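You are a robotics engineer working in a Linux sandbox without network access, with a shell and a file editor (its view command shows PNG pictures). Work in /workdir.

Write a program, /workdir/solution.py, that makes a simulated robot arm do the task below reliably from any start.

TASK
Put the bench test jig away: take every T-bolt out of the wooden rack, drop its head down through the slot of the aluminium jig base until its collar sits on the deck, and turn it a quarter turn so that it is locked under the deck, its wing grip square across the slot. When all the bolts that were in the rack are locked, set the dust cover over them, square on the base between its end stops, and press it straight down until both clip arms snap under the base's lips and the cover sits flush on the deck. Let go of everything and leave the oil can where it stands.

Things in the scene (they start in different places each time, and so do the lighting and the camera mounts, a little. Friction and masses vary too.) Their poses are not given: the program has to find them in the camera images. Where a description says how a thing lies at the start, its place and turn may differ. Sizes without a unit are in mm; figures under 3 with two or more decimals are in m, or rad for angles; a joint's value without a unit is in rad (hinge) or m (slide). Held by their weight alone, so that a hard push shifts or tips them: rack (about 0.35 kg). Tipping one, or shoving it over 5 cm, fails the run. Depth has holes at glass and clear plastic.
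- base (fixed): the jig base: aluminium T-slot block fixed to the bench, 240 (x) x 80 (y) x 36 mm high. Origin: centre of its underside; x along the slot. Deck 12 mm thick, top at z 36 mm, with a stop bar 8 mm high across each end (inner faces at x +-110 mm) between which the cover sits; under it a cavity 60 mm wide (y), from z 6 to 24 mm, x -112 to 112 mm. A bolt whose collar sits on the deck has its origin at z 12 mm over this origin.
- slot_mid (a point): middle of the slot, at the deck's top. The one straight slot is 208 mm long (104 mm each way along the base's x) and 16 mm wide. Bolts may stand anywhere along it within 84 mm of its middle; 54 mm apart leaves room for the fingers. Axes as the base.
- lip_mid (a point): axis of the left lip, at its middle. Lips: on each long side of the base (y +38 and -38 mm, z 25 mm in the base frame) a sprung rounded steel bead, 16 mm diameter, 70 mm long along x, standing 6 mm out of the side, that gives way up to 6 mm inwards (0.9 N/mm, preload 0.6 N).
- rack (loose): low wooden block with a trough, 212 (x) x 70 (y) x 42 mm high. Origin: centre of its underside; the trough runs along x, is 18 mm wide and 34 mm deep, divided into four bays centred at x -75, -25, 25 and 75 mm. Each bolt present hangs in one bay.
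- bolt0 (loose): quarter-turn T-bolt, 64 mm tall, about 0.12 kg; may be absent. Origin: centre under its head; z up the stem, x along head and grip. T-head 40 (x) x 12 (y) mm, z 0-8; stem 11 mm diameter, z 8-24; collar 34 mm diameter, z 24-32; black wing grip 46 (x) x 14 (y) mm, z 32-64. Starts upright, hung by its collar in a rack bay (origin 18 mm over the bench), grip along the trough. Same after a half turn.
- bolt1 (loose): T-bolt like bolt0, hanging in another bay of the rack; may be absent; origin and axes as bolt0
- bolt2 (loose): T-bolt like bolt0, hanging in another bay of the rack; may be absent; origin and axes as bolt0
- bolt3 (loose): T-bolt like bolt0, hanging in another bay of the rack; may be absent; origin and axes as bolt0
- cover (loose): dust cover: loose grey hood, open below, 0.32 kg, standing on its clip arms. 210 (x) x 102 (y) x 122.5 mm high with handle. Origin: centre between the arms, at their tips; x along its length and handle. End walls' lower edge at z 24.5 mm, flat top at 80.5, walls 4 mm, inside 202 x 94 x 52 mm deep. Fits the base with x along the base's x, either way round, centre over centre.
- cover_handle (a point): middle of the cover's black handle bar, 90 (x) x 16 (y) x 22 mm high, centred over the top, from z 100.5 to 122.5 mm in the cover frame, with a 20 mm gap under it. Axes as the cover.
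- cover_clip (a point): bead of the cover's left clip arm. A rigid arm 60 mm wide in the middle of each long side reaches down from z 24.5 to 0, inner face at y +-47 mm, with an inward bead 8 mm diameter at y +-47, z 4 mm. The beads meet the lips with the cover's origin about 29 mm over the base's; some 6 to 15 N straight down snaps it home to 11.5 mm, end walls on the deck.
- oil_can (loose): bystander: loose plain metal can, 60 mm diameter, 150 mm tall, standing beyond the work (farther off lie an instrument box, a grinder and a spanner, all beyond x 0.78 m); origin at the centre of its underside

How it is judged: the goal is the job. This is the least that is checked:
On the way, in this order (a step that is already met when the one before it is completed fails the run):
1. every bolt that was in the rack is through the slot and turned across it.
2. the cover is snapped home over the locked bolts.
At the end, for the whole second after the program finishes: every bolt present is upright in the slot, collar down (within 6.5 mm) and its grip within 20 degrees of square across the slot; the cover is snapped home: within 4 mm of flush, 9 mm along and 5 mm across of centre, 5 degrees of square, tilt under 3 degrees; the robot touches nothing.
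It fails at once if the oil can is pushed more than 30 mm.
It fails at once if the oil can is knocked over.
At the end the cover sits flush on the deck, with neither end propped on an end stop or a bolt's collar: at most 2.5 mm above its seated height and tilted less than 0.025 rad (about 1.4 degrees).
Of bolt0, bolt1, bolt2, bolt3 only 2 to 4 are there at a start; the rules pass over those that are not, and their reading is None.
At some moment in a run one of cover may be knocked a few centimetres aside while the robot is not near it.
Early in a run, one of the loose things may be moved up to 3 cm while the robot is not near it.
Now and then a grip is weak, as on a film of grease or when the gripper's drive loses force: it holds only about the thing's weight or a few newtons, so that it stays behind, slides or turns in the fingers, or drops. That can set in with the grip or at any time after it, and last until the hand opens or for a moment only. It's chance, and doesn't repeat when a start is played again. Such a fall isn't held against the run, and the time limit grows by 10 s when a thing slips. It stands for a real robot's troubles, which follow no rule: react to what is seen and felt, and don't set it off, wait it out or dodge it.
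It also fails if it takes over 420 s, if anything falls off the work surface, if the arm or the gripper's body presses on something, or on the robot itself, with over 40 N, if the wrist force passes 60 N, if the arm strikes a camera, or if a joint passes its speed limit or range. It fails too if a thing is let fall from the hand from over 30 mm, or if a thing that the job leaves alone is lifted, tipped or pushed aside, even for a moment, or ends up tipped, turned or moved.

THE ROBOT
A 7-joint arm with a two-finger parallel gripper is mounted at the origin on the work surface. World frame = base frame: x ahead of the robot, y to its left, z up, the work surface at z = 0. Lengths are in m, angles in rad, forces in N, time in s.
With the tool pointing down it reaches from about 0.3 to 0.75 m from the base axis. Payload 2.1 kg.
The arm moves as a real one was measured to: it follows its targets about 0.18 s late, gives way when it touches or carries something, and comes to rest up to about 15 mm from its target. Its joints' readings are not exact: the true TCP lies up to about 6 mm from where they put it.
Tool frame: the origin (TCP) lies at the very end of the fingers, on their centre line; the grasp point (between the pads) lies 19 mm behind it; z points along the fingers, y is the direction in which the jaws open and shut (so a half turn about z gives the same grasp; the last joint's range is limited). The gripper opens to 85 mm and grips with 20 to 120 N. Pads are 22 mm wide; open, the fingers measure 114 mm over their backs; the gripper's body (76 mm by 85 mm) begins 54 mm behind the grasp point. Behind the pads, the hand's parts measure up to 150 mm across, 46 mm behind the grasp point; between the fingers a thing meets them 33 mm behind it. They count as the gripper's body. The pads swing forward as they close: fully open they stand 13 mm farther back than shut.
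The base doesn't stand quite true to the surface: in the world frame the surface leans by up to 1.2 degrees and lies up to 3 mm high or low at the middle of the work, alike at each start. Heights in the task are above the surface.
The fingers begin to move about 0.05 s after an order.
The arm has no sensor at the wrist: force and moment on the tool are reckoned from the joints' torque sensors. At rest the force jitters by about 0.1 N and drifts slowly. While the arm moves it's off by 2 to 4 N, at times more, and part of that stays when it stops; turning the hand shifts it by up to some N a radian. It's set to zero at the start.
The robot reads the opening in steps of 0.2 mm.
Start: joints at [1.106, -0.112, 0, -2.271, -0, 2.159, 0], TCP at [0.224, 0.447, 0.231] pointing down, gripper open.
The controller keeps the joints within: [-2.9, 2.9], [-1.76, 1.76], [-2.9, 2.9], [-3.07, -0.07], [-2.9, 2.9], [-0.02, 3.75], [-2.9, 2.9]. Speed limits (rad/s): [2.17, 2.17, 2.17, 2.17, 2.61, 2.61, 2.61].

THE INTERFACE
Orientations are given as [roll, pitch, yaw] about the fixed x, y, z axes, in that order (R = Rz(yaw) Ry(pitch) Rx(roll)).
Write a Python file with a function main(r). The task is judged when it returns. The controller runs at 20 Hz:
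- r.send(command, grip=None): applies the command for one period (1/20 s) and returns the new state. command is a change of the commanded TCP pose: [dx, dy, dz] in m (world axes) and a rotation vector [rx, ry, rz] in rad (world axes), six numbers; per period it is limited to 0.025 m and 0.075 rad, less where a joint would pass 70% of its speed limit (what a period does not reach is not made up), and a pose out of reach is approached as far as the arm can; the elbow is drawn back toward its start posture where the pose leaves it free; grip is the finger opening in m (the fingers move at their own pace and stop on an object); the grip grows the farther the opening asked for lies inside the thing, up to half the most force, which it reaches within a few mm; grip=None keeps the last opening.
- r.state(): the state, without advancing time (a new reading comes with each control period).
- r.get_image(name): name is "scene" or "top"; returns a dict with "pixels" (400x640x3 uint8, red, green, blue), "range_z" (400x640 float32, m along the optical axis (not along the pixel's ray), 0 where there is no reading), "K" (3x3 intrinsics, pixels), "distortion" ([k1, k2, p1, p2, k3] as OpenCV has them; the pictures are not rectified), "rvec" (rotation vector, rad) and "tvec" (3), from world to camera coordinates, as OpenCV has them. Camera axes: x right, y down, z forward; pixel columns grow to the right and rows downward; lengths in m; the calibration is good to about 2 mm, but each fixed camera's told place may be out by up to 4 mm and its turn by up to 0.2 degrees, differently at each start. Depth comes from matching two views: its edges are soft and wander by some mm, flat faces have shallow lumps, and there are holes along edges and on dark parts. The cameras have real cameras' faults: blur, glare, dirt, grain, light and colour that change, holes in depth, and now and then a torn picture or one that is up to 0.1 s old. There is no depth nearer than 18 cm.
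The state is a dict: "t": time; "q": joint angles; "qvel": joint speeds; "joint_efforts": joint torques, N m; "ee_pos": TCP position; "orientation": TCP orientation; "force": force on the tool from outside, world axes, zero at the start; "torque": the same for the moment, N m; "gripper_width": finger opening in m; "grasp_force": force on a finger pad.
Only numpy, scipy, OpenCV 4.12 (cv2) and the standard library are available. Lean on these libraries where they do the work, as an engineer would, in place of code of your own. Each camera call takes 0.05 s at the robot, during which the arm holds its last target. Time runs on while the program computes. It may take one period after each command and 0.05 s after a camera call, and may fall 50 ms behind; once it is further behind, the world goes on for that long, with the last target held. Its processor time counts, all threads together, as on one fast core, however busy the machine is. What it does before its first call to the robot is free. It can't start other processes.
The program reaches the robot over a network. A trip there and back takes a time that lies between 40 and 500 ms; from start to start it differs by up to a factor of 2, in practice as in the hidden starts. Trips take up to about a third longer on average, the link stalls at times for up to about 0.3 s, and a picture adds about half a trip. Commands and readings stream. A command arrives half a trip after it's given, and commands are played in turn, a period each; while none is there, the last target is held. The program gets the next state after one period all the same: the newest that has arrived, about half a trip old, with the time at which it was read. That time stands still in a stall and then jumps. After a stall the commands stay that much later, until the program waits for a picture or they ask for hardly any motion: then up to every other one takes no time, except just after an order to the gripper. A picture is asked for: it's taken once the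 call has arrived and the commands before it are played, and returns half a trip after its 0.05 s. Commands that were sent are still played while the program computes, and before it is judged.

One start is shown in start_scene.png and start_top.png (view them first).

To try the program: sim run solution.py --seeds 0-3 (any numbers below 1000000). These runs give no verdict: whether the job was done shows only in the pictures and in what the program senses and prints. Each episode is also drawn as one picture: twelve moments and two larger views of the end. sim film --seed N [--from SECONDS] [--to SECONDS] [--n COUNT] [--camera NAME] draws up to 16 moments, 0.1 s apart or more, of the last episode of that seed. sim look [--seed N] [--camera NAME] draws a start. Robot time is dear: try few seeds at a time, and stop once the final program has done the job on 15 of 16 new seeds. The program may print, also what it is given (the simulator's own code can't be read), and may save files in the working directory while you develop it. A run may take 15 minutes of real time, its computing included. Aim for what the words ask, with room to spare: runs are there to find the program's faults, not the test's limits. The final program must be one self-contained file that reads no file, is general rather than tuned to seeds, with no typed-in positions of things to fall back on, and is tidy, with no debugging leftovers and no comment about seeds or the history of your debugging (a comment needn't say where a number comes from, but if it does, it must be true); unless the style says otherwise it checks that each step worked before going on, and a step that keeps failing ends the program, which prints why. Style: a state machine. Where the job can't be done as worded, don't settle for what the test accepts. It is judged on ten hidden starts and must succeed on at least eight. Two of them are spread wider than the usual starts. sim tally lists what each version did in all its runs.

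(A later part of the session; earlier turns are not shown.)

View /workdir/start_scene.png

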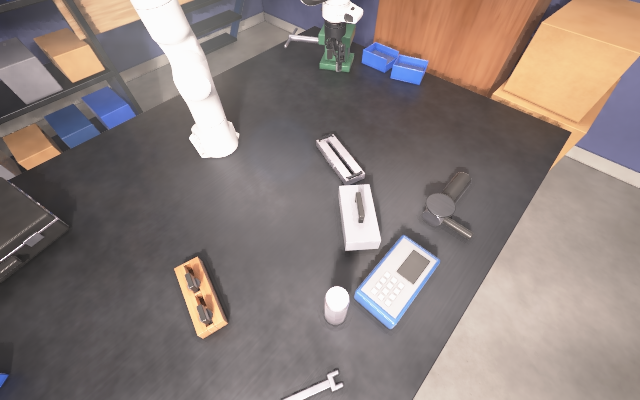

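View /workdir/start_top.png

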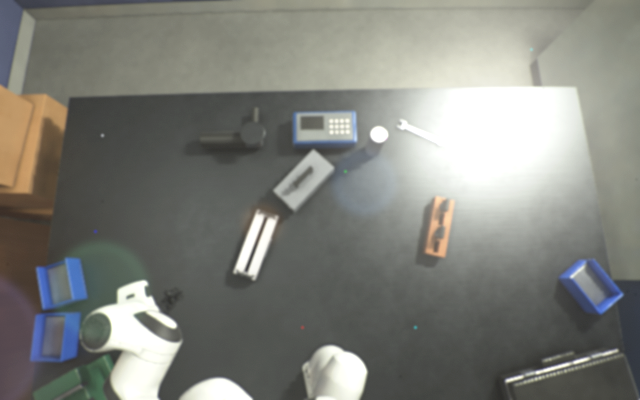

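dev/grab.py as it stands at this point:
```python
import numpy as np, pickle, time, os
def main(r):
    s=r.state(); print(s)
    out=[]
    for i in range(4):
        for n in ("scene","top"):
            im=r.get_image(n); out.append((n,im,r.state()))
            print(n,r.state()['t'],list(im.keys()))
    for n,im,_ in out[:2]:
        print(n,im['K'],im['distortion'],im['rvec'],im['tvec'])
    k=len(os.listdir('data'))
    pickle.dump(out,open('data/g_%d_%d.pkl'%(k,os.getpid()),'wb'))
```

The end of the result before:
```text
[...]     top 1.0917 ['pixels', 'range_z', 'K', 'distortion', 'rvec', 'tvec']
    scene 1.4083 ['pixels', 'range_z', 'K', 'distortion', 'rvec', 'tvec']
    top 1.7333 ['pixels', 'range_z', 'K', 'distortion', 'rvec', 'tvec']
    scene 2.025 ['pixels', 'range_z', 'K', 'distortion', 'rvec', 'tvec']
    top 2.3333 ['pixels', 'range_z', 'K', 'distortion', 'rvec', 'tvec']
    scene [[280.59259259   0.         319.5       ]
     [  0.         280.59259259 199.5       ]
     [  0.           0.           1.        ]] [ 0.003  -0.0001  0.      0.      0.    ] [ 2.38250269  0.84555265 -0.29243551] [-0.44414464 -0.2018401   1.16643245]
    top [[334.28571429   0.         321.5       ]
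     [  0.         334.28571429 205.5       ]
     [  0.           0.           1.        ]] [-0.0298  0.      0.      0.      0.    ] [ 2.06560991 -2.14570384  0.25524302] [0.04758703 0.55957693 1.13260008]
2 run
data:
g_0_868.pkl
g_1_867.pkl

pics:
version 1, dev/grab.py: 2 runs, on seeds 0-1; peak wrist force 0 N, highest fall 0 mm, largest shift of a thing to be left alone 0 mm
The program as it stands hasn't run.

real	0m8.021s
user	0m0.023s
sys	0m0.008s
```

```bash
cd /workdir; cat > dev/view.py <<'E'
import numpy as np, cv2, pickle, sys, glob
def cloud(im):
    h,w=im['range_z'].shape
    u,v=np.meshgrid(np.arange(w),np.arange(h))
    n=cv2.undistortPoints(np.stack([u,v],-1).reshape(-1,1,2).astype(np.float64),im['K'],im['distortion']).reshape(h,w,2)
    z=im['range_z']; P=np.dstack([n*z[...,None],z])
    R=cv2.Rodrigues(im['rvec'])[0]
    return (P-im['tvec'].ravel())@R
if __name__=='__main__':
  for f in sys.argv[1:]:
    d=pickle.load(open(f,'rb'))
    rows=[]
    for n,im,_ in d[:2]:
        R=cv2.Rodrigues(im['rvec'])[0]; print(n,-R.T@im['tvec'])
        P=cloud(im); z=P[...,2]
        c=cv2.applyColorMap(np.clip((z+0.02)/0.16*255,0,255).astype(np.uint8),cv2.COLORMAP_TURBO); c[im['range_z']==0]=0
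        sl=(slice(100,360),slice(150,480)) if n=='scene' else (slice(80,340),slice(170,500))
        rows.append(np.hstack([cv2.resize(x[sl],None,fx=3,fy=3,interpolation=cv2.INTER_NEAREST) for x in (im['pixels'][...,::-1],c)]))
    cv2.imwrite(f[:-4]+'.png',np.vstack(rows))
E
python3 dev/view.py data/*.pkl; ls data
```

View /workdir/data/g_0_868.png

View /workdir/data/g_1_867.png

```text
scene [ 0.89254665 -0.37732859  0.81212817]
top [0.29028538 0.04667093 1.22952431]
scene [ 0.89039983 -0.35252906  0.84665588]
top [0.30607948 0.03680668 1.20628989]
g_0_868.pkl
g_0_868.png
g_1_867.pkl
g_1_867.png
```

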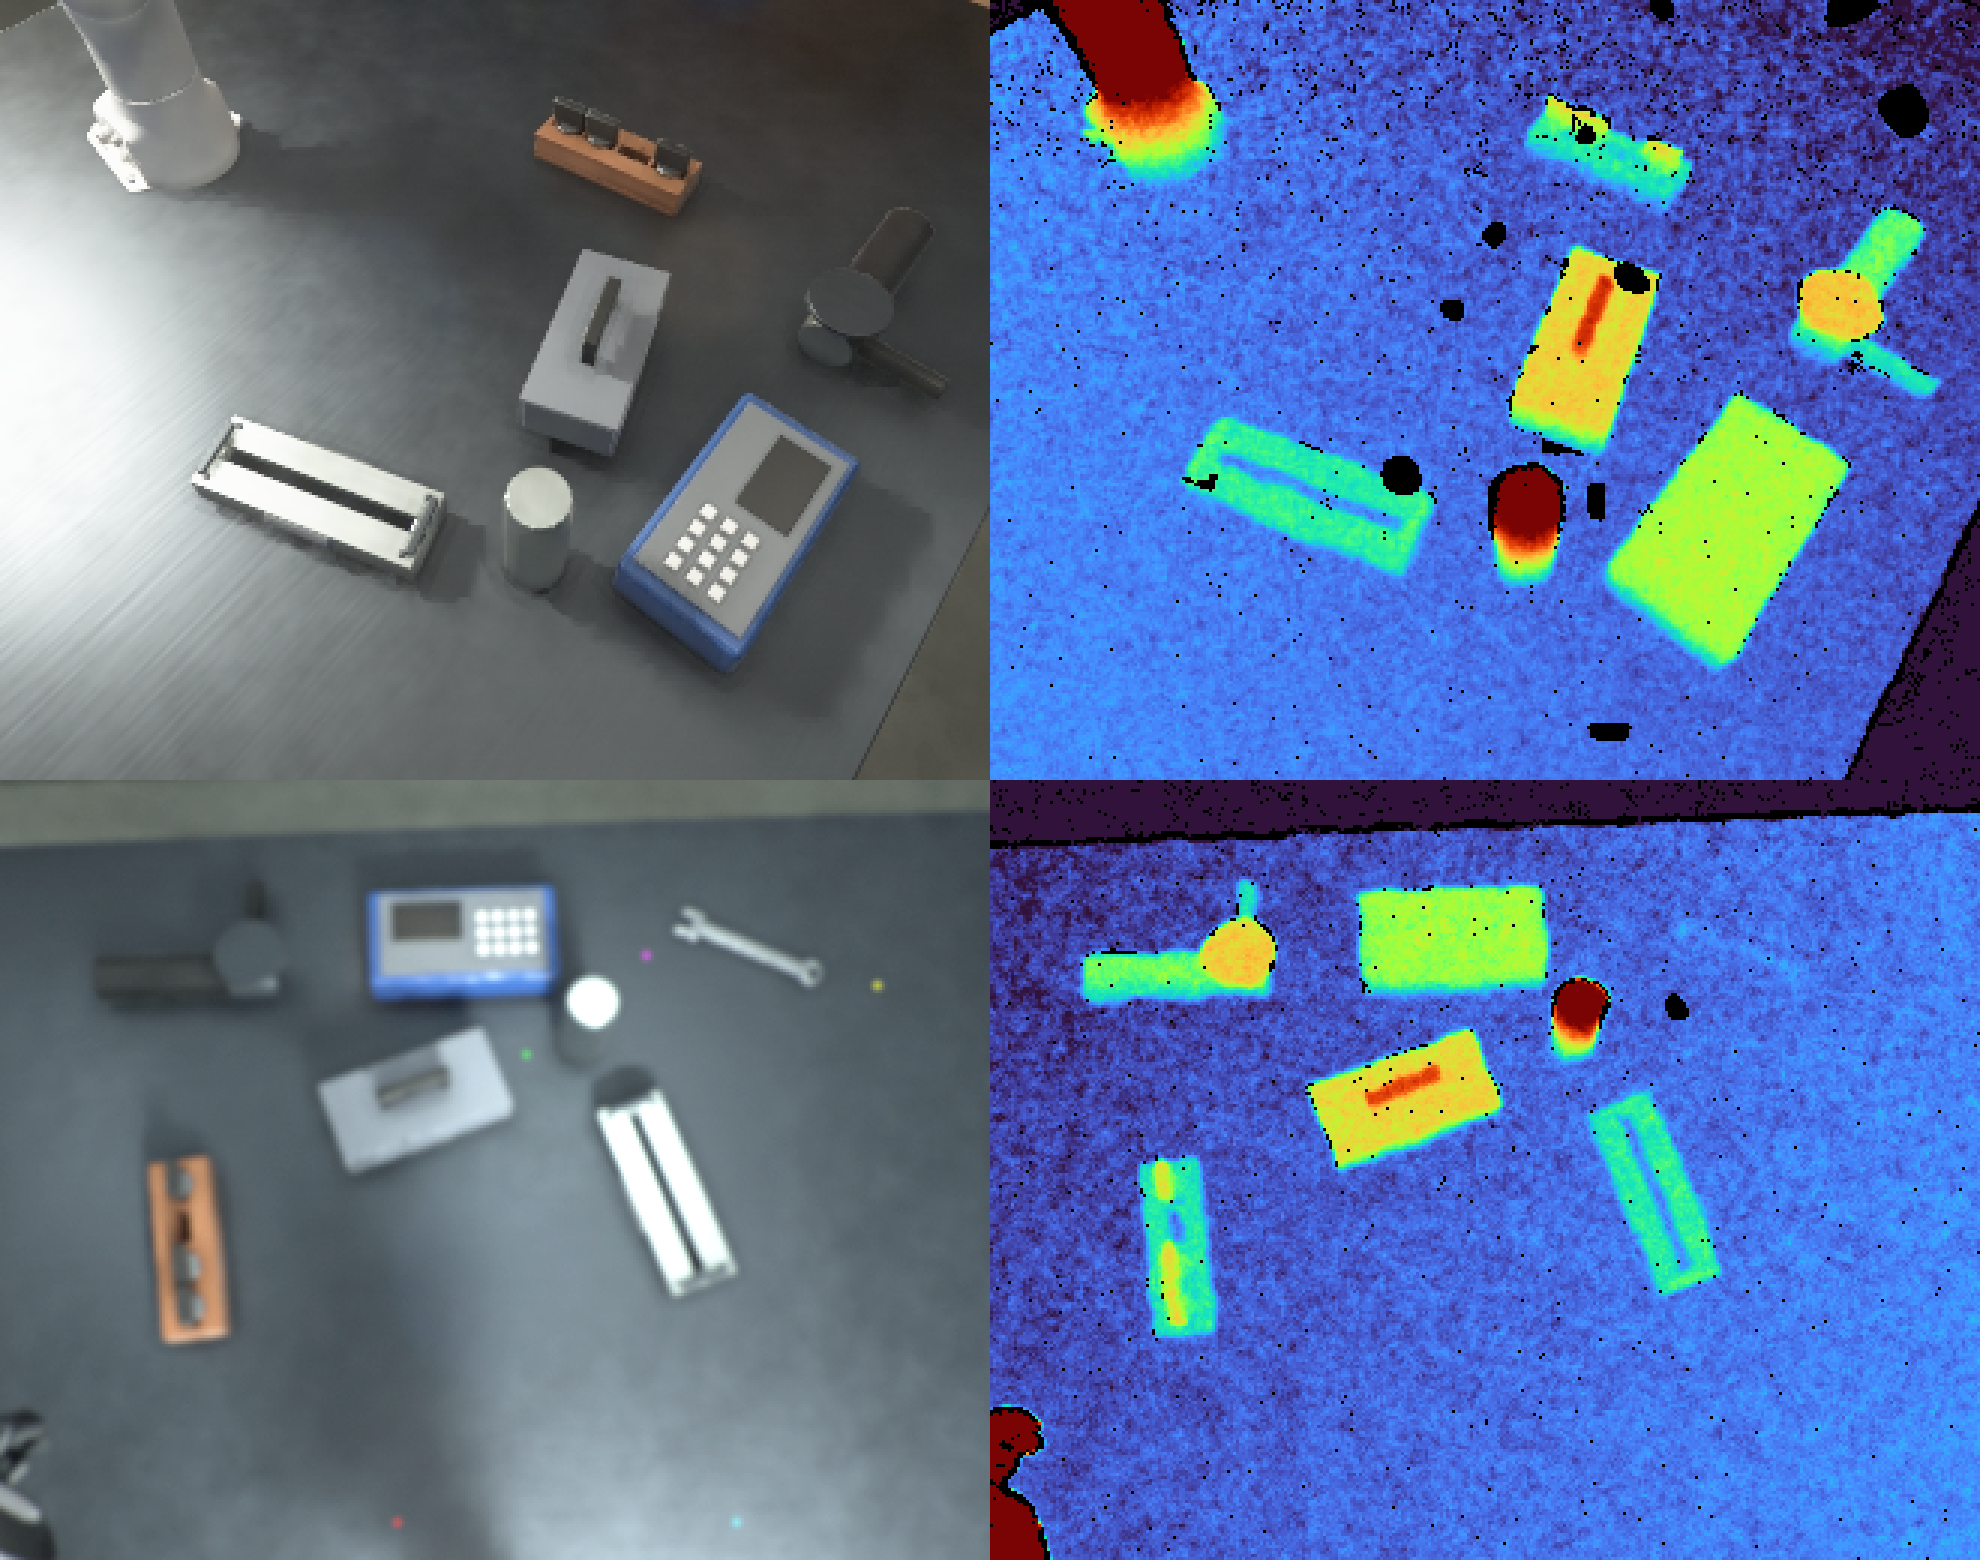

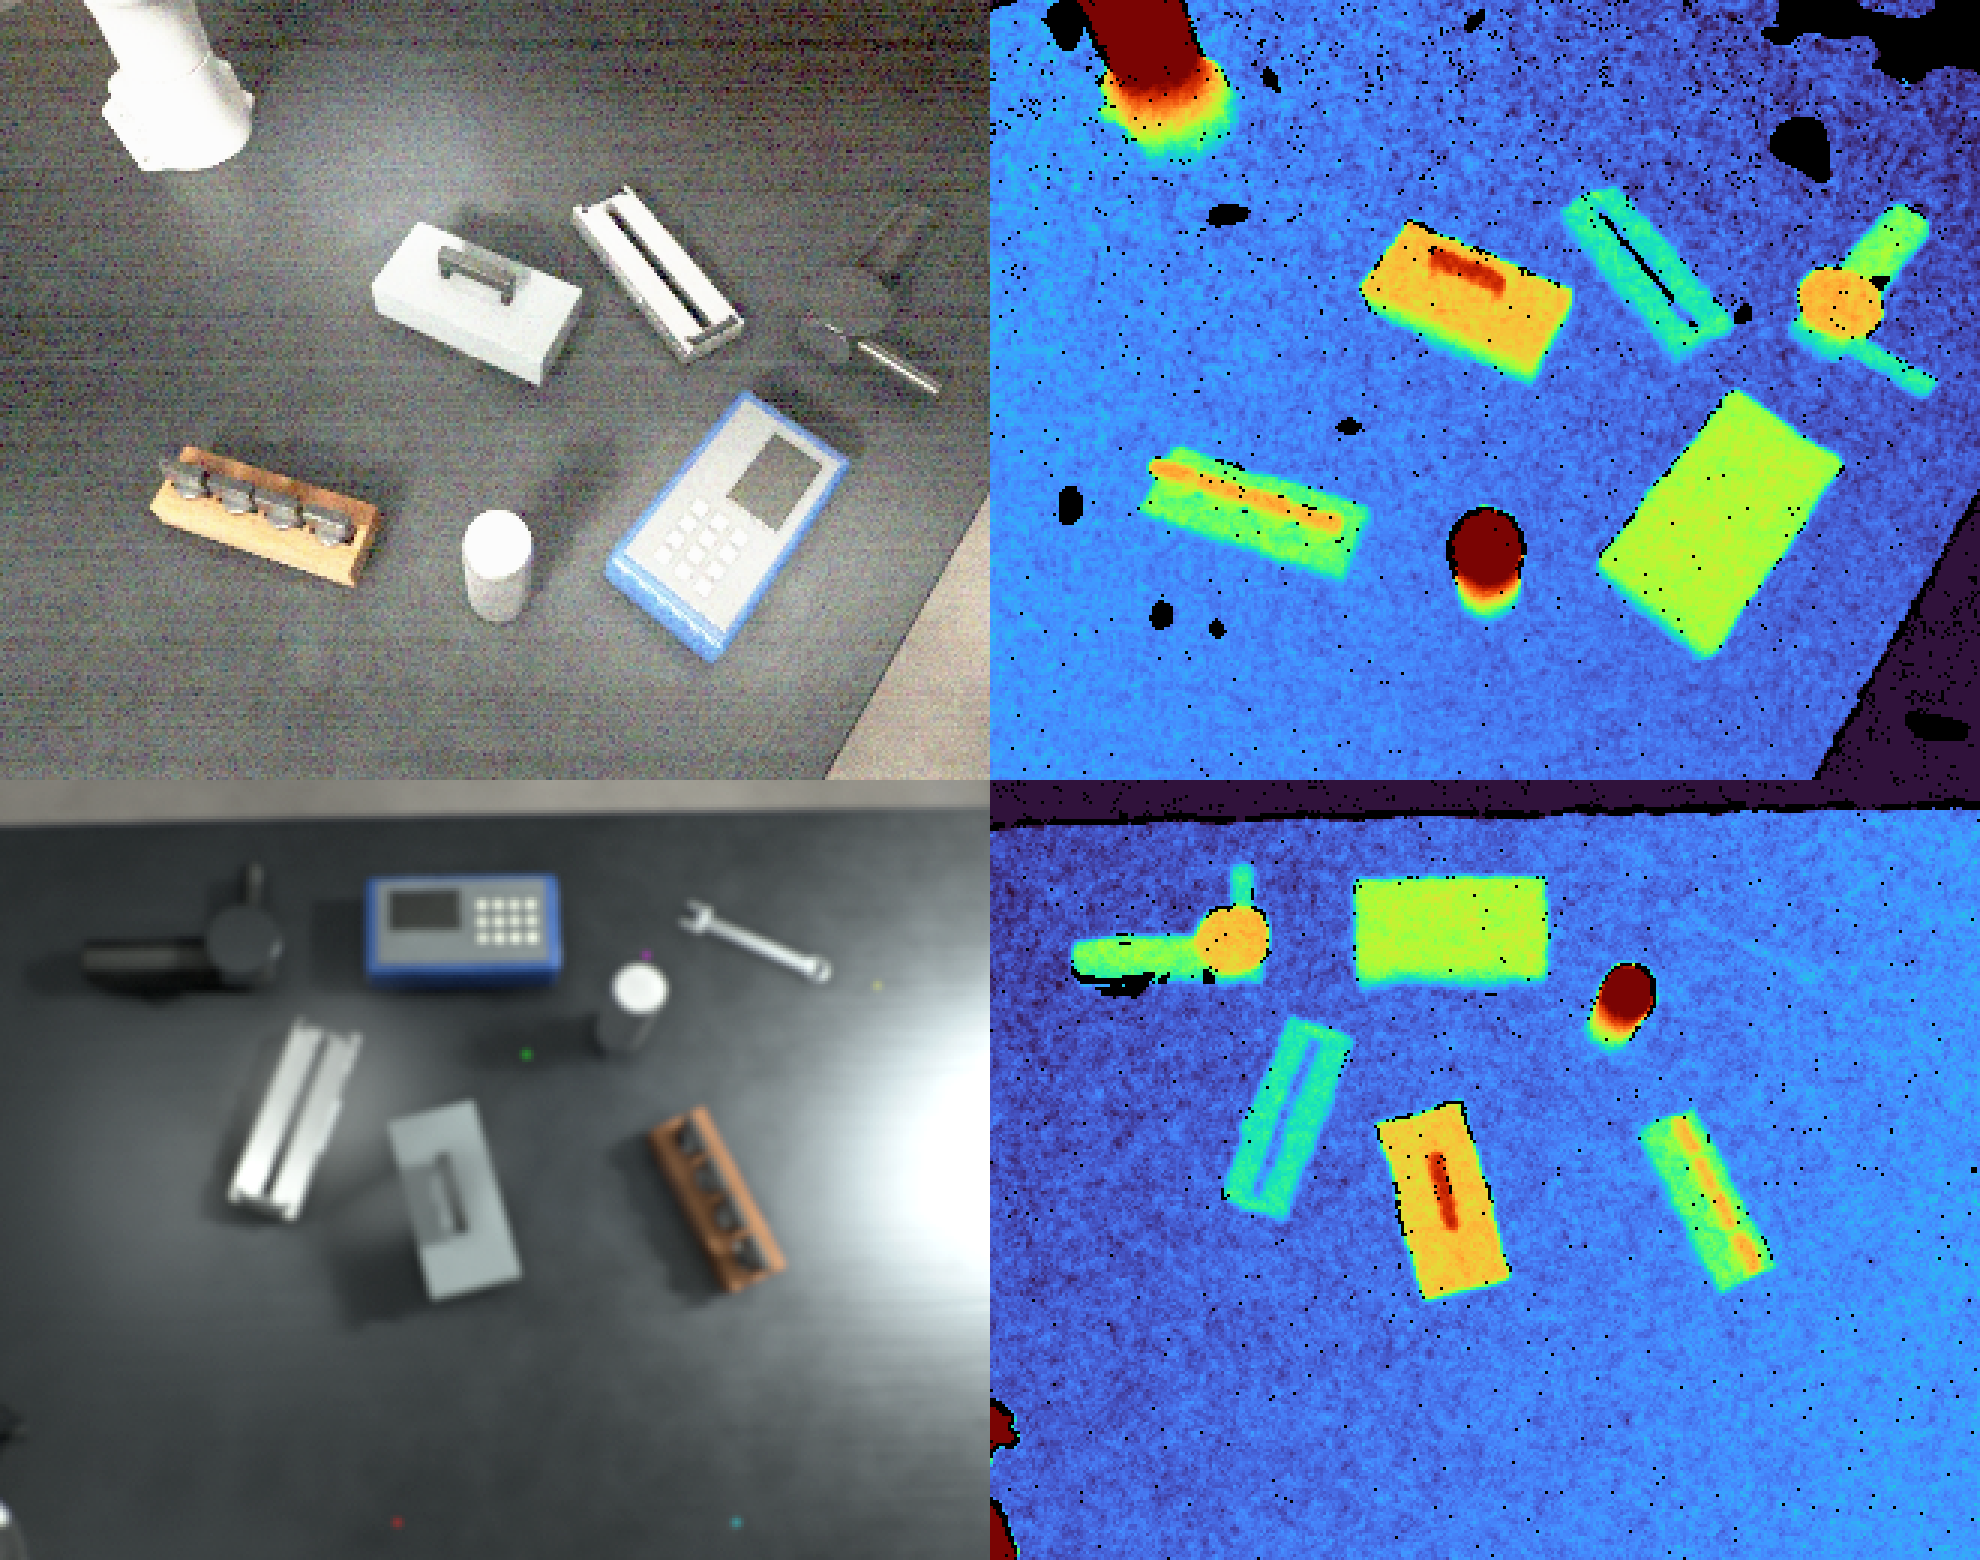

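```bash
cd /workdir; sed -i 's/    s=r.state(); print(s)//; s/^            print(n,r.state.*//; s/        print(n,im.*/        pass/; s/range(4)/range(3)/' dev/grab.py; sim run dev/grab.py --seeds 2-7 | grep ran; cat > dev/a.py <<'E'
import sys,glob,pickle; sys.path.insert(0,'dev')
from view import *
ims=[]
for f in sorted(glob.glob('data/g*.pkl')):
    d=pickle.load(open(f,'rb'))
    for n in ('scene','top'):
        Ps=np.array([cloud(im) for m,im,_ in d if m==n]); ok=np.all([im['range_z']>0 for m,im,_ in d if m==n],0)
        P=Ps.mean(0); m=ok&(P[...,0]>0.2)&(P[...,0]<0.8)&(abs(P[...,1])<0.5)&(abs(P[...,2])<0.02)
        for i in range(4):
            A=np.c_[P[m][:,0]-0.5,P[m][:,1],np.ones(m.sum())]; c=np.linalg.lstsq(A,P[m][:,2],rcond=None)[0]
            res=P[...,2]-(c[0]*(P[...,0]-.5)+c[1]*P[...,1]+c[2]); m&=abs(res)<0.005
        print(f,n,np.round(c*1000,2),'mean res',res[m].std().round(4),'temporal',Ps[...,2].std(0,ddof=1)[m].mean().round(4), [round(s['t'],2) for _,_,s in d[:2]])
        if n=='top': ims.append(d[1][1]['pixels'][60:340,140:520,::-1])
        if 'g_0' in f: cv2.imwrite('data/res_%s.png'%n,cv2.resize(cv2.applyColorMap(np.clip(res/0.005*128+128,0,255).astype(np.uint8),cv2.COLORMAP_TURBO),None,fx=1.5,fy=1.5))
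cv2.imwrite('data/all.png',np.vstack([np.hstack(ims[:4]),np.hstack(ims[4:8])]))
cv2.imwrite('data/res.png',np.hstack([cv2.imread('data/res_%s.png'%n) for n in ('scene','top')]))
E
python3 dev/a.py
```

View /workdir/data/all.png

View /workdir/data/res.png

```text
seed 2: ran (3.21 s)
seed 3: ran (3.57 s)
seed 4: ran (4.03 s)
seed 5: ran (4.28 s)
seed 6: ran (3.28 s)
seed 7: ran (4.02 s)
data/g_0_868.pkl scene [ -5.18 -15.06  -0.2 ] mean res 0.0018 temporal 0.0032 [0.22, 0.51]
data/g_0_868.pkl top [ -6.32 -12.88  -1.06] mean res 0.002 temporal 0.0035 [0.22, 0.51]
data/g_1_867.pkl scene [ -8.77 -13.13   3.42] mean res 0.0019 temporal 0.0034 [0.27, 0.75]
data/g_1_867.pkl top [ -4.92 -14.49   2.58] mean res 0.0019 temporal 0.0033 [0.27, 0.75]
data/g_4_1701.pkl scene [ -4.51 -16.85   2.72] mean res 0.002 temporal 0.0032 [0.28, 0.66]
data/g_4_1701.pkl top [ -4.84 -17.76   3.97] mean res 0.0021 temporal 0.0033 [0.28, 0.66]
data/g_5_1702.pkl scene [ -6.04 -12.92  -0.2 ] mean res 0.002 temporal 0.0032 [0.28, 0.57]
data/g_5_1702.pkl top [ -3.82 -15.89   8.08] mean res 0.0021 temporal 0.0033 [0.28, 0.57]
data/g_6_1703.pkl scene [ -9.04 -16.03   5.59] mean res 0.002 temporal 0.0032 [0.31, 0.72]
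data/g_6_1703.pkl top [ -5.53 -13.94  -0.76] mean res 0.0021 temporal 0.0034 [0.31, 0.72]
data/g_7_1705.pkl scene [ -7.25 -17.72   3.87] mean res 0.002 temporal 0.0031 [0.47, 0.92]
data/g_7_1705.pkl top [ -5.72 -14.87  -0.92] mean res 0.0021 temporal 0.0033 [0.47, 0.92]
data/g_8_2900.pkl scene [ -3.78 -14.09   5.33] mean res 0.002 temporal 0.0032 [0.17, 0.53]
data/g_8_2900.pkl top [ -4.89 -17.14   2.15] mean res 0.0021 temporal 0.0033 [0.17, 0.53]
data/g_9_2903.pkl scene [ -7.12 -15.32   3.96] mean res 0.0019 temporal 0.003 [0.38, 0.81]
data/g_9_2903.pkl top [ -2.27 -16.13  -1.16] mean res 0.0021 temporal 0.0033 [0.38, 0.81]
```

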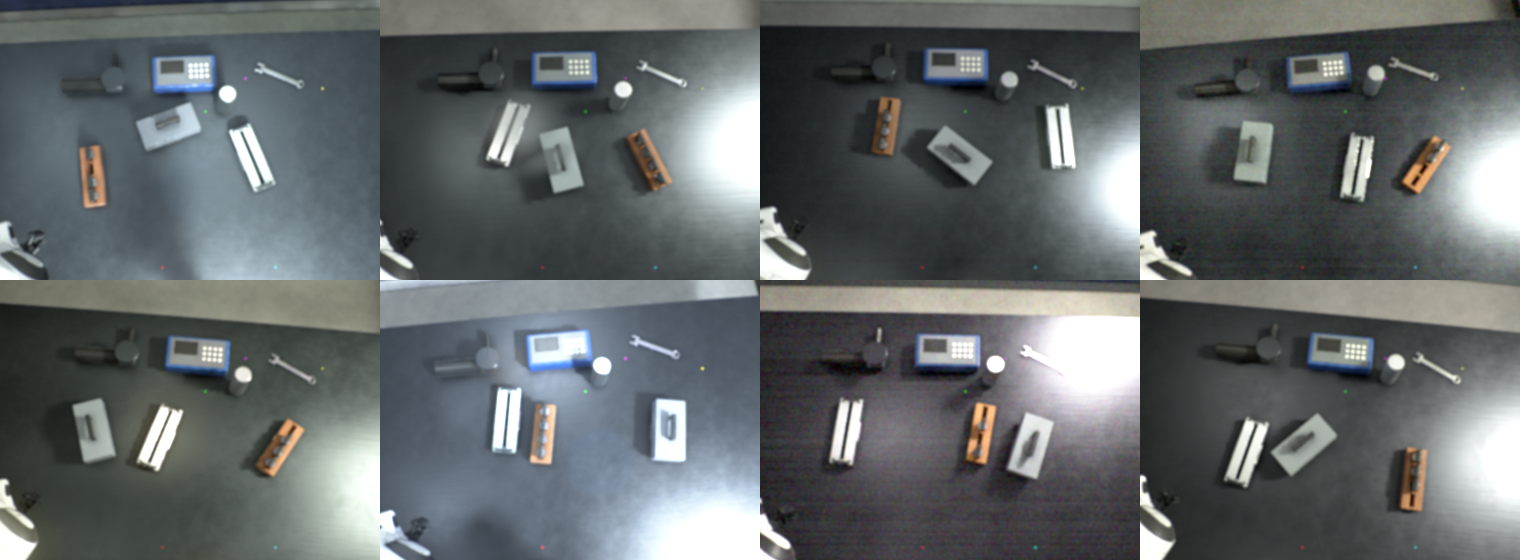

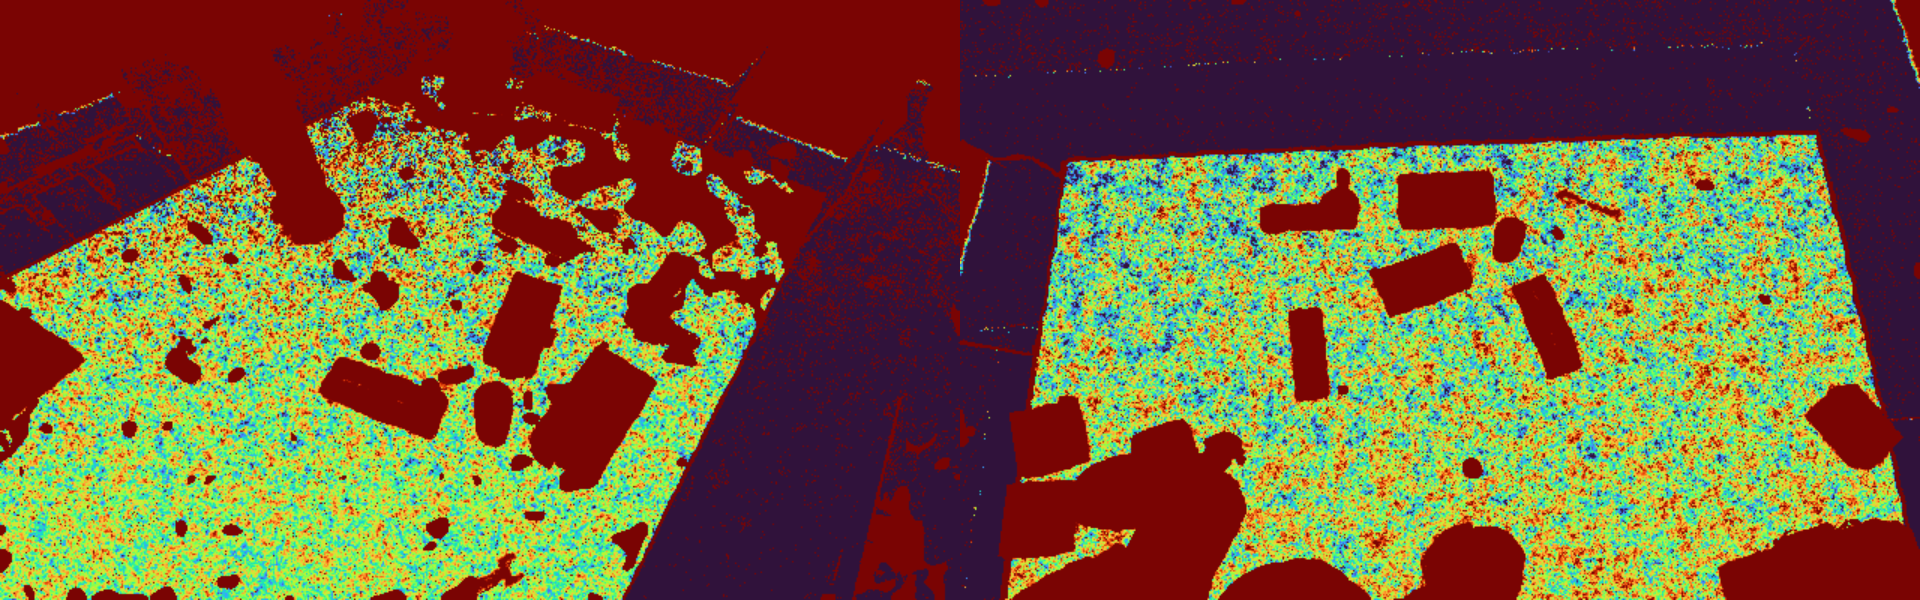

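```bash
cd /workdir; cat > dev/vision.py <<'E'
import warnings

import cv2
import numpy as np
from scipy.spatial.transform import Rotation

MM = 1e-3

# ---------------------------------------------------------------- poses


def pose(x=0.0, y=0.0, z=0.0, yaw=0.0, roll=0.0, pitch=0.0):
    T = np.eye(4)
    T[:3, :3] = Rotation.from_euler("xyz", [roll, pitch, yaw]).as_matrix()
    T[:3, 3] = x, y, z
    return T


def nudged(T, step):
    """T shifted by step[:3] and turned about its own origin by the rotation vector step[3:]."""
    out = T.copy()
    out[:3, 3] += step[:3]
    out[:3, :3] = cv2.Rodrigues(np.asarray(step[3:], float))[0] @ T[:3, :3]
    return out


def difference(A, B):
    """The step that takes pose B to pose A."""
    return np.r_[A[:3, 3] - B[:3, 3], Rotation.from_matrix(A[:3, :3] @ B[:3, :3].T).as_rotvec()]


def apply(T, points):
    return np.asarray(points) @ T[:3, :3].T + T[:3, 3]


def yaw_of(T):
    return np.arctan2(T[1, 0], T[0, 0])


def tilt_of(T):
    return np.arccos(np.clip(T[2, 2], -1, 1))


def wrap(angle, period=2 * np.pi):
    return (angle + period / 2) % period - period / 2


inv = np.linalg.inv

# ---------------------------------------------------------------- shapes


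def box(x0, x1, y0, y1, z0, z1):
    return "box", np.array([x0, y0, z0]) * MM, np.array([x1, y1, z1]) * MM


def drum(radius, z0, z1):
    return "drum", np.array([-radius, -radius, z0]) * MM, np.array([radius, radius, z1]) * MM


BASE = [box(-120, 120, -40, 40, 0, 6), box(-120, 120, 8, 40, 6, 36), box(-120, 120, -40, -8, 6, 36),
        box(104, 120, -8, 8, 6, 36), box(-120, -104, -8, 8, 6, 36),
        box(110, 120, -40, 40, 36, 44), box(-120, -110, -40, 40, 36, 44),
        box(-35, 35, 38, 45, 19, 31), box(-35, 35, -45, -38, 19, 31)]
RACK = [box(-106, 106, -35, 35, 0, 8), box(-106, 106, 9, 35, 8, 42), box(-106, 106, -35, -9, 8, 42),
        box(98, 106, -9, 9, 8, 42), box(-106, -98, -9, 9, 8, 42)]
BOLT = [box(-20, 20, -6, 6, 0, 8), drum(5.5, 8, 24), drum(17, 24, 32), box(-23, 23, -7, 7, 32, 64)]
COVER = [box(-105, 105, -51, 51, 24.5, 80.5), box(-45, 45, -8, 8, 100.5, 122.5),
         box(33, 45, -8, 8, 80.5, 100.5), box(-45, -33, -8, 8, 80.5, 100.5),
         box(-30, 30, 47, 51, 0, 24.5), box(-30, 30, -51, -47, 0, 24.5)]
CAN = [drum(30, 0, 150)]


def corners(shape):
    return np.array([[x, y, z] for _, lo, hi in shape
                     for x in (lo[0], hi[0]) for y in (lo[1], hi[1]) for z in (lo[2], hi[2])])


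def cast(shape, T, eye, rays):
    """Distance along each ray (3 x N, from the point eye) to the shape at pose T; inf for a miss."""
    o = ((eye - T[:3, 3]) @ T[:3, :3]).astype(np.float32)
    d = T[:3, :3].T.astype(np.float32) @ rays
    best = np.full(rays.shape[1], np.inf, np.float32)
    with np.errstate(divide="ignore", invalid="ignore"):
        per = 1 / d
        for kind, lo, hi in shape:
            a = (lo - o).astype(np.float32)[:, None] * per
            b = (hi - o).astype(np.float32)[:, None] * per
            enter, leave = np.minimum(a, b), np.maximum(a, b)
            if kind == "drum":
                dd = d[0] ** 2 + d[1] ** 2
                half = np.sqrt(np.float32(hi[0] ** 2) * dd - (o[0] * d[1] - o[1] * d[0]) ** 2) / dd
                mid = -(o[0] * d[0] + o[1] * d[1]) / dd
                enter[0], leave[0] = mid - half, mid + half
            enter, leave = enter.max(0), leave.min(0)
            np.minimum(best, enter, out=best, where=enter < leave)
    return best


# ---------------------------------------------------------------- cameras


class Camera:
    """A fixed camera's geometry; `place` takes camera coordinates to the working frame."""

    def __init__(self, image):
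        self.K, self.distortion = np.asarray(image["K"], float), np.asarray(image["distortion"], float)
        self.size = image["range_z"].shape
        T = np.eye(4)
        T[:3, :3] = cv2.Rodrigues(np.asarray(image["rvec"], float))[0]
        T[:3, 3] = np.ravel(image["tvec"])
        self.place = inv(T)
        self.unit_rays = self.rays_through(np.arange(self.size[1]), np.arange(self.size[0]))

    def rays_through(self, columns, rows):
        pixels = np.dstack(np.meshgrid(columns, rows)).astype(np.float32)
        flat = cv2.undistortPoints(pixels.reshape(-1, 1, 2), self.K, self.distortion).reshape(pixels.shape)
        return np.dstack([flat, np.ones(flat.shape[:2], np.float32)])

    def points(self, depth):
        return apply(self.place, self.unit_rays * depth[..., None])

    def project(self, points):
        return cv2.projectPoints(apply(inv(self.place), points), np.zeros(3), np.zeros(3),
                                 self.K, self.distortion)[0].reshape(-1, 2)


def merged_depth(frames):
    """Mean of the depth frames without holes and stray values; nan where nothing was read."""
    stack = np.array(frames, np.float32)
    stack[stack <= 0] = np.nan
    count = np.isfinite(stack).sum(0)
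    middle = np.take_along_axis(np.sort(stack, 0), (np.maximum(count - 1, 0) // 2)[None], 0)
    good = np.abs(stack - middle) < 0.03
    with np.errstate(invalid="ignore"):
        return (np.where(good, stack, 0).sum(0) / good.sum(0)).astype(np.float32)


def bench_plane(points):
    """(slope x, slope y, height) of the work surface."""
    p = points[::2, ::2].reshape(-1, 3)
    p = p[(p[:, 0] > 0.2) & (p[:, 0] < 0.85) & (np.abs(p[:, 1]) < 0.5) & (np.abs(p[:, 2]) < 0.025)]
    A = np.c_[p[:, :2], np.ones(len(p))]
    keep = np.ones(len(p), bool)
    for band in (0.012, 0.008, 0.006, 0.006):
        plane = np.linalg.lstsq(A[keep], p[keep, 2], rcond=None)[0]
        keep = np.abs(A @ plane - p[:, 2]) < band
    return plane


def plane_frame(plane):
    return pose(z=plane[2], roll=np.arctan(plane[1]), pitch=-np.arctan(plane[0]))


class Patch:
    """The part of one depth picture round a thing, ready to be compared with drawings of it."""

    FINE = 2
    BLUR = 0.9

    def __init__(self, camera, depth, outline, others, margin):
        uv = camera.project(outline)
        u0, v0 = np.clip(np.floor(uv.min(0)).astype(int) - margin, 0, np.array(camera.size[::-1]) - 4)
        u1, v1 = np.clip(np.ceil(uv.max(0)).astype(int) + margin + 1, (u0 + 4, v0 + 4), camera.size[::-1])
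        self.seen = depth[v0:v1, u0:u1]
        fine = camera.rays_through((np.arange(u0 * self.FINE, u1 * self.FINE) + 0.5) / self.FINE - 0.5,
                                   (np.arange(v0 * self.FINE, v1 * self.FINE) + 0.5) / self.FINE - 0.5)
        self.fine_size = fine.shape[:2]
        self.eye = camera.place[:3, 3]
        self.rays = np.ascontiguousarray(camera.place[:3, :3] @ fine.reshape(-1, 3).T, np.float32)
        self.behind = (-self.eye[2] / np.minimum(self.rays[2], -0.05)).astype(np.float32)
        for shape, T in others:
            self.behind = np.minimum(self.behind, cast(shape, T, self.eye, self.rays))
        height = self.eye[2] + self.seen * (camera.unit_rays[v0:v1, u0:u1] @ camera.place[2, :3])
        hidden = height > max([outline[:, 2].max()] + [0.1]) + 0.03
        self.valid = np.isfinite(self.seen) & (cv2.dilate(hidden.astype(np.uint8), np.ones((5, 5))) == 0)

    def draw(self, parts):
        depth = self.behind
        for shape, T in parts:
            depth = np.minimum(depth, cast(shape, T, self.eye, self.rays))
        depth = cv2.GaussianBlur(depth.reshape(self.fine_size), (0, 0), self.BLUR * self.FINE)
        return cv2.resize(depth, self.seen.shape[::-1], interpolation=cv2.INTER_AREA)

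    def residual(self, parts):
        return (self.draw(parts) - self.seen)[self.valid]


FLAT = (0, 1, 5)
UPRIGHT = (0, 1, 2, 5)
FREE = (0, 1, 2, 3, 4, 5)
NOISE = 0.007


def patches_round(views, shape, T, others=(), margin=5):
    outline = apply(T, corners(shape))
    return [Patch(camera, depth, outline, others, margin) for camera, depth in views]


def misfit(patches, parts):
    r = np.concatenate([p.residual(parts) for p in patches])
    return np.log1p((r / NOISE) ** 2).sum()


def refine(patches, shape, T, axes=FLAT, rounds=6):
    """Robust Gauss-Newton fit of the shape's pose along the given axes."""
    reach = np.abs(corners(shape)).max()
    unit = np.array([1, 1, 1, 1 / reach, 1 / reach, 1 / reach]) * 1.5 * MM

    def residual(at):
        return np.concatenate([p.residual([(shape, at)]) for p in patches])

    basis = np.diag(unit)[list(axes)]
    for k in range(rounds):
        r = residual(T)
        J = np.array([(residual(nudged(T, b)) - residual(nudged(T, -b))) / 2 for b in basis], float).T
        weight = 1 / (1 + (r / (NOISE * max(1, 3 - k))) ** 2)
        step = -np.linalg.solve(J.T @ (J * weight[:, None]) + 1e-6 * np.eye(len(basis)), J.T @ (r * weight))
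        T = nudged(T, 1.3 * np.clip(step, -4, 4) @ basis)
        if k >= 2 and np.abs(step).max() < 0.1:
            break
    return T


# ---------------------------------------------------------------- coarse search

CELL = 0.004
GRID_FROM = np.array([0.10, -0.66])
GRID_SIZE = (200, 330)


def height_map(views):
    """Heights over the bench on a grid (x down the rows, y along the columns); nan where unseen."""
    out = np.full(GRID_SIZE, -1.0, np.float32)
    for camera, depth in views:
        p = camera.points(depth).reshape(-1, 3)
        p = p[(p[:, 2] > -0.02) & (p[:, 2] < 0.17)]
        cell = np.round((p[:, :2] - GRID_FROM) / CELL).astype(int)
        inside = np.all((cell >= 0) & (cell < GRID_SIZE), 1)
        np.maximum.at(out, tuple(cell[inside].T), p[inside, 2])
    out[out < -0.5] = np.nan
    return out


def grid_points():
    return np.dstack(np.meshgrid(*[GRID_FROM[k] + CELL * np.arange(GRID_SIZE[k]) for k in (0, 1)], indexing="ij"))


def plan_view(shape, T, xy):
    """Height of the shape's top over each of the points xy; 0 beside it."""
    eye = np.array([*T[:2, 3], 30.0])
    rays = np.c_[xy.reshape(-1, 2) - eye[:2], np.full(xy.size // 2, -30.0)].T / 30
    return np.maximum(30 - cast(shape, T, eye, rays.astype(np.float32)), 0).reshape(xy.shape[:-1])


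def search(heights, shape, allowed, ignore=None):
    """Best upright pose of the shape in the height map, and its mean capped height error."""
    half = int(np.abs(corners(shape)[:, :2]).max() / CELL) + 8
    xy = np.dstack(np.meshgrid(*[CELL * np.arange(-half, half + 1)] * 2, indexing="ij"))
    levels = np.arange(0, 0.17, 0.01)
    best = (np.inf, None)
    errors = {}
    for yaw in np.radians(np.arange(0, 1 if shape is CAN else 180, 6)):
        top = plan_view(shape, pose(yaw=yaw), xy)
        body = cv2.morphologyEx((top > 0).astype(np.uint8), cv2.MORPH_CLOSE, np.ones((3, 3)))
        used = cv2.dilate(body, np.ones((7, 7))) > 0
        if ignore:
            used &= plan_view(ignore, pose(yaw=yaw), xy) == 0
        level = np.round(top / CELL).astype(int)
        cost = np.zeros(GRID_SIZE, np.float32)
        for k in np.unique(level[used]):
            if k not in errors:
                errors[k] = np.nan_to_num(np.minimum(np.abs(heights - k * CELL - 0.002) / 0.025, 1), nan=0.5)
            cost += cv2.filter2D(errors[k].astype(np.float32), -1, (used & (level == k)).astype(np.float32))
        cost = np.where(allowed, cost / used.sum(), np.inf)
        cell = np.unravel_index(cost.argmin(), GRID_SIZE)
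        if cost[cell] < best[0]:
            best = (cost[cell], pose(*(GRID_FROM + CELL * np.array(cell)), yaw=yaw))
    return best[1], best[0]
E
cat > dev/b.py <<'E'
import sys,glob,pickle,time; sys.path.insert(0,'dev')
from vision import *
cv2.setNumThreads(1)
np.set_printoptions(precision=1,suppress=True,linewidth=150)
rows=[]
for f in sorted(glob.glob('data/g*.pkl')):
    d=pickle.load(open(f,'rb')); t0=time.process_time()
    views=[]
    for n in ('scene','top'):
        ims=[im for m,im,_ in d if m==n]
        views.append((Camera(ims[0]),merged_depth([i['range_z'] for i in ims])))
    pl=[bench_plane(c.points(D)) for c,D in views]
    for (c,D),p in zip(views,pl):
        c.place=inv(plane_frame(p))@c.place
    H=height_map(views); G=grid_points(); ok=(G[...,0]<0.8)&(G[...,0]>0.2)
    found={}
    for nm,sh,ig in (('cover',COVER,None),('can',CAN,None),('base',BASE,None),('rack',RACK,[box(-102,102,-18,18,0,50)])):
        T,c=search(H,sh,ok,ig); found[nm]=(sh,T)
        ok&=plan_view([box(-110,110,-60,60,0,10)] if nm!='can' else CAN,T,G)==0
        print(nm,T[:2,3]*1000,np.degrees(yaw_of(T)).round(),round(c,2),end=' | ')
    print(time.process_time()-t0)
    row=[]
    for nm in ('base','cover','rack'):
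        sh,T=found[nm]; oth=[v for k,v in found.items() if k!=nm]
        res=[];t0=time.process_time()
        for v in views:
            P=patches_round([v],sh,T,oth); T2=refine(P,sh,T,UPRIGHT); res.append(np.r_[T2[:3,3]*1000,np.degrees(yaw_of(T2))])
            cs=[]
            for b in (0.3,0.5,0.7,0.9,1.2):
                P[0].BLUR=b; cs.append(misfit(P,[(sh,T2)]))
            P[0].BLUR=0.7
            r=np.nan_to_num(P[0].seen-P[0].draw([(sh,T2)])); im=cv2.applyColorMap(np.clip(-r/0.02*128+128,0,255).astype(np.uint8),cv2.COLORMAP_TURBO)
            t=np.zeros((100,100,3),np.uint8); im=im[:100,:100]; t[:im.shape[0],:im.shape[1]]=im; row.append(t)
            if 'g_0' in f or 'g_1' in f: print('      ',np.array(cs))
        print('   ',nm,res[0],res[0]-res[1],round(time.process_time()-t0,2))
    rows.append(np.hstack(row))
cv2.imwrite('data/fit.png',cv2.resize(np.vstack(rows[:4]),None,fx=3,fy=3,interpolation=cv2.INTER_NEAREST))
E
OMP_NUM_THREADS=1 python3 dev/b.py
```

View /workdir/data/fit.png

```text
cover [640.  64.] 108.0 0.24 | can [ 724. -148.] 0.0 0.26 | base [ 520. -232.] 18.0 0.24 | rack [472. 348.] 6.0 0.37 | 1.2302656760000001
       [909.  850.1 828.3 851.2 964.3]
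       [819.8 749.8 705.4 698.6 763.5]
    base [ 521.  -235.3   -0.9   17.9] [ 3.8 -6.2 -0.   0.4] 0.06
       [1093.6  912.3  848.2  944.9 1305.2]
       [950.  816.4 740.3 750.  910.9]
    cover [642.4  64.4   0.3 108.7] [ 4.5 -7.7  1.1  0.1] 0.05
       [1979.7 1953.7 1935.8 1933.2 1959.3]
       [1633.6 1577.8 1538.1 1524.  1555.2]
    rack [474.7 346.    2.1   6.8] [ 3.4 -7.5  1.7  0.4] 0.04
cover [508.  16.] 12.0 0.24 | can [ 728. -200.] 0.0 0.21 | base [624. 208.] 162.0 0.26 | rack [ 508. -296.] 24.0 0.28 | 1.225270312
       [1270.6 1226.7 1215.8 1243.6 1344.9]
       [781.4 702.9 648.6 633.2 691.2]
    base [620.2 206.7  -0.2 160.7] [-6.2 -0.5 -0.   0.6] 0.06
       [1093.5  992.4  953.7 1007.8 1228.4]
       [1027.8  879.8  790.4  788.5  951.7]
    cover [505.9  18.9   0.4  13. ] [-6.7 -0.3  0.6 -0.5] 0.04
       [2798.4 2753.7 2730.5 2734.8 2789.9]
       [2141.3 2084.8 2044.3 2026.6 2046.3]
    rack [ 505.5 -295.9    1.3   23.1] [-7.7 -2.5 -0.9 -0.2] 0.05
cover [512. -20.] 54.0 0.25 | can [ 764. -184.] 0.0 0.22 | base [ 596. -388.] 6.0 0.23 | rack [624. 248.] 174.0 0.28 | 1.219174347
    base [ 598.  -388.2   -0.7    3.5] [0.9 2.7 0.3 0.2] 0.08
    cover [511.3 -18.   -1.1  53. ] [ 0.5  2.7 -0.8 -0.1] 0.05
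    rack [620.7 251.6   2.6 174. ] [-0.9  1.   2.1  0.3] 0.04
cover [564. 256.] 168.0 0.25 | can [ 784. -196.] 0.0 0.21 | base [ 480. -104.] 162.0 0.23 | rack [ 464. -356.] 138.0 0.25 | 1.3019809430000002
    base [ 477.2 -102.7   -0.7  163.7] [-6.   3.6 -0.1  0.2] 0.06
    cover [560.7 262.   -0.2 169. ] [-5.6  4.1 -0.1  0.7] 0.04
    rack [ 460.  -353.4    0.7  137. ] [-5.8  4.   0.1 -0.1] 0.04
cover [520. 344.] 18.0 0.27 | can [ 744. -164.] 0.0 0.25 | base [528. 112.] 162.0 0.24 | rack [ 524. -328.] 150.0 0.23 | 1.2684395039999998
    base [525.5 110.3  -0.9 163.4] [-2.6 -3.7 -0.1  0.3] 0.06
    cover [518.9 348.1  -0.8  20.3] [-4.2 -3.  -0.  -0. ] 0.04
    rack [ 523.4 -329.9    0.9  149. ] [-1.  -3.6  0.3 -0.5] 0.04
cover [ 504. -360.] 168.0 0.23 | can [ 732. -144.] 0.0 0.25 | base [608. 212.] 174.0 0.27 | rack [544.  84.] 168.0 0.27 | 1.236160634
    base [607.5 212.1  -1.2 171.7] [ 1.6 -2.6 -0.8  0.3] 0.05
    cover [ 505.6 -361.7   -0.1  169.7] [ 2.  -2.2  0.5  0.4] 0.05
    rack [542.6  83.2   1.3 170.2] [-1.7 -3.4  0.5  0.3] 0.04
cover [ 508. -296.] 162.0 0.23 | can [ 768. -164.] 0.0 0.28 | base [552. 356.] 174.0 0.27 | rack [ 556. -128.] 168.0 0.25 | 1.2558489660000003
    base [553.2 359.4  -0.3 175.3] [ 4.1  0.  -0.4  0.8] 0.06
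    cover [ 508.5 -294.7   -0.6  161.2] [ 4.   0.2  0.2 -0.1] 0.05
    rack [ 555.1 -126.4    0.6  170.1] [ 3.9 -0.3  0.2 -0.3] 0.04
cover [488.  96.] 138.0 0.24 | can [ 788. -192.] 0.0 0.23 | base [452. 296.] 168.0 0.25 | rack [ 416. -296.] 174.0 0.28 | 1.2404262490000004
    base [448.3 299.9  -1.7 168.1] [-2.4  1.8 -1.2 -0.4] 0.05
    cover [488.6  97.7  -0.4 136.5] [-2.4  2.1 -0.  -0.7] 0.04
    rack [ 409.  -296.2    0.8  176.4] [-6.   3.5 -0.8 -0.1] 0.04
```

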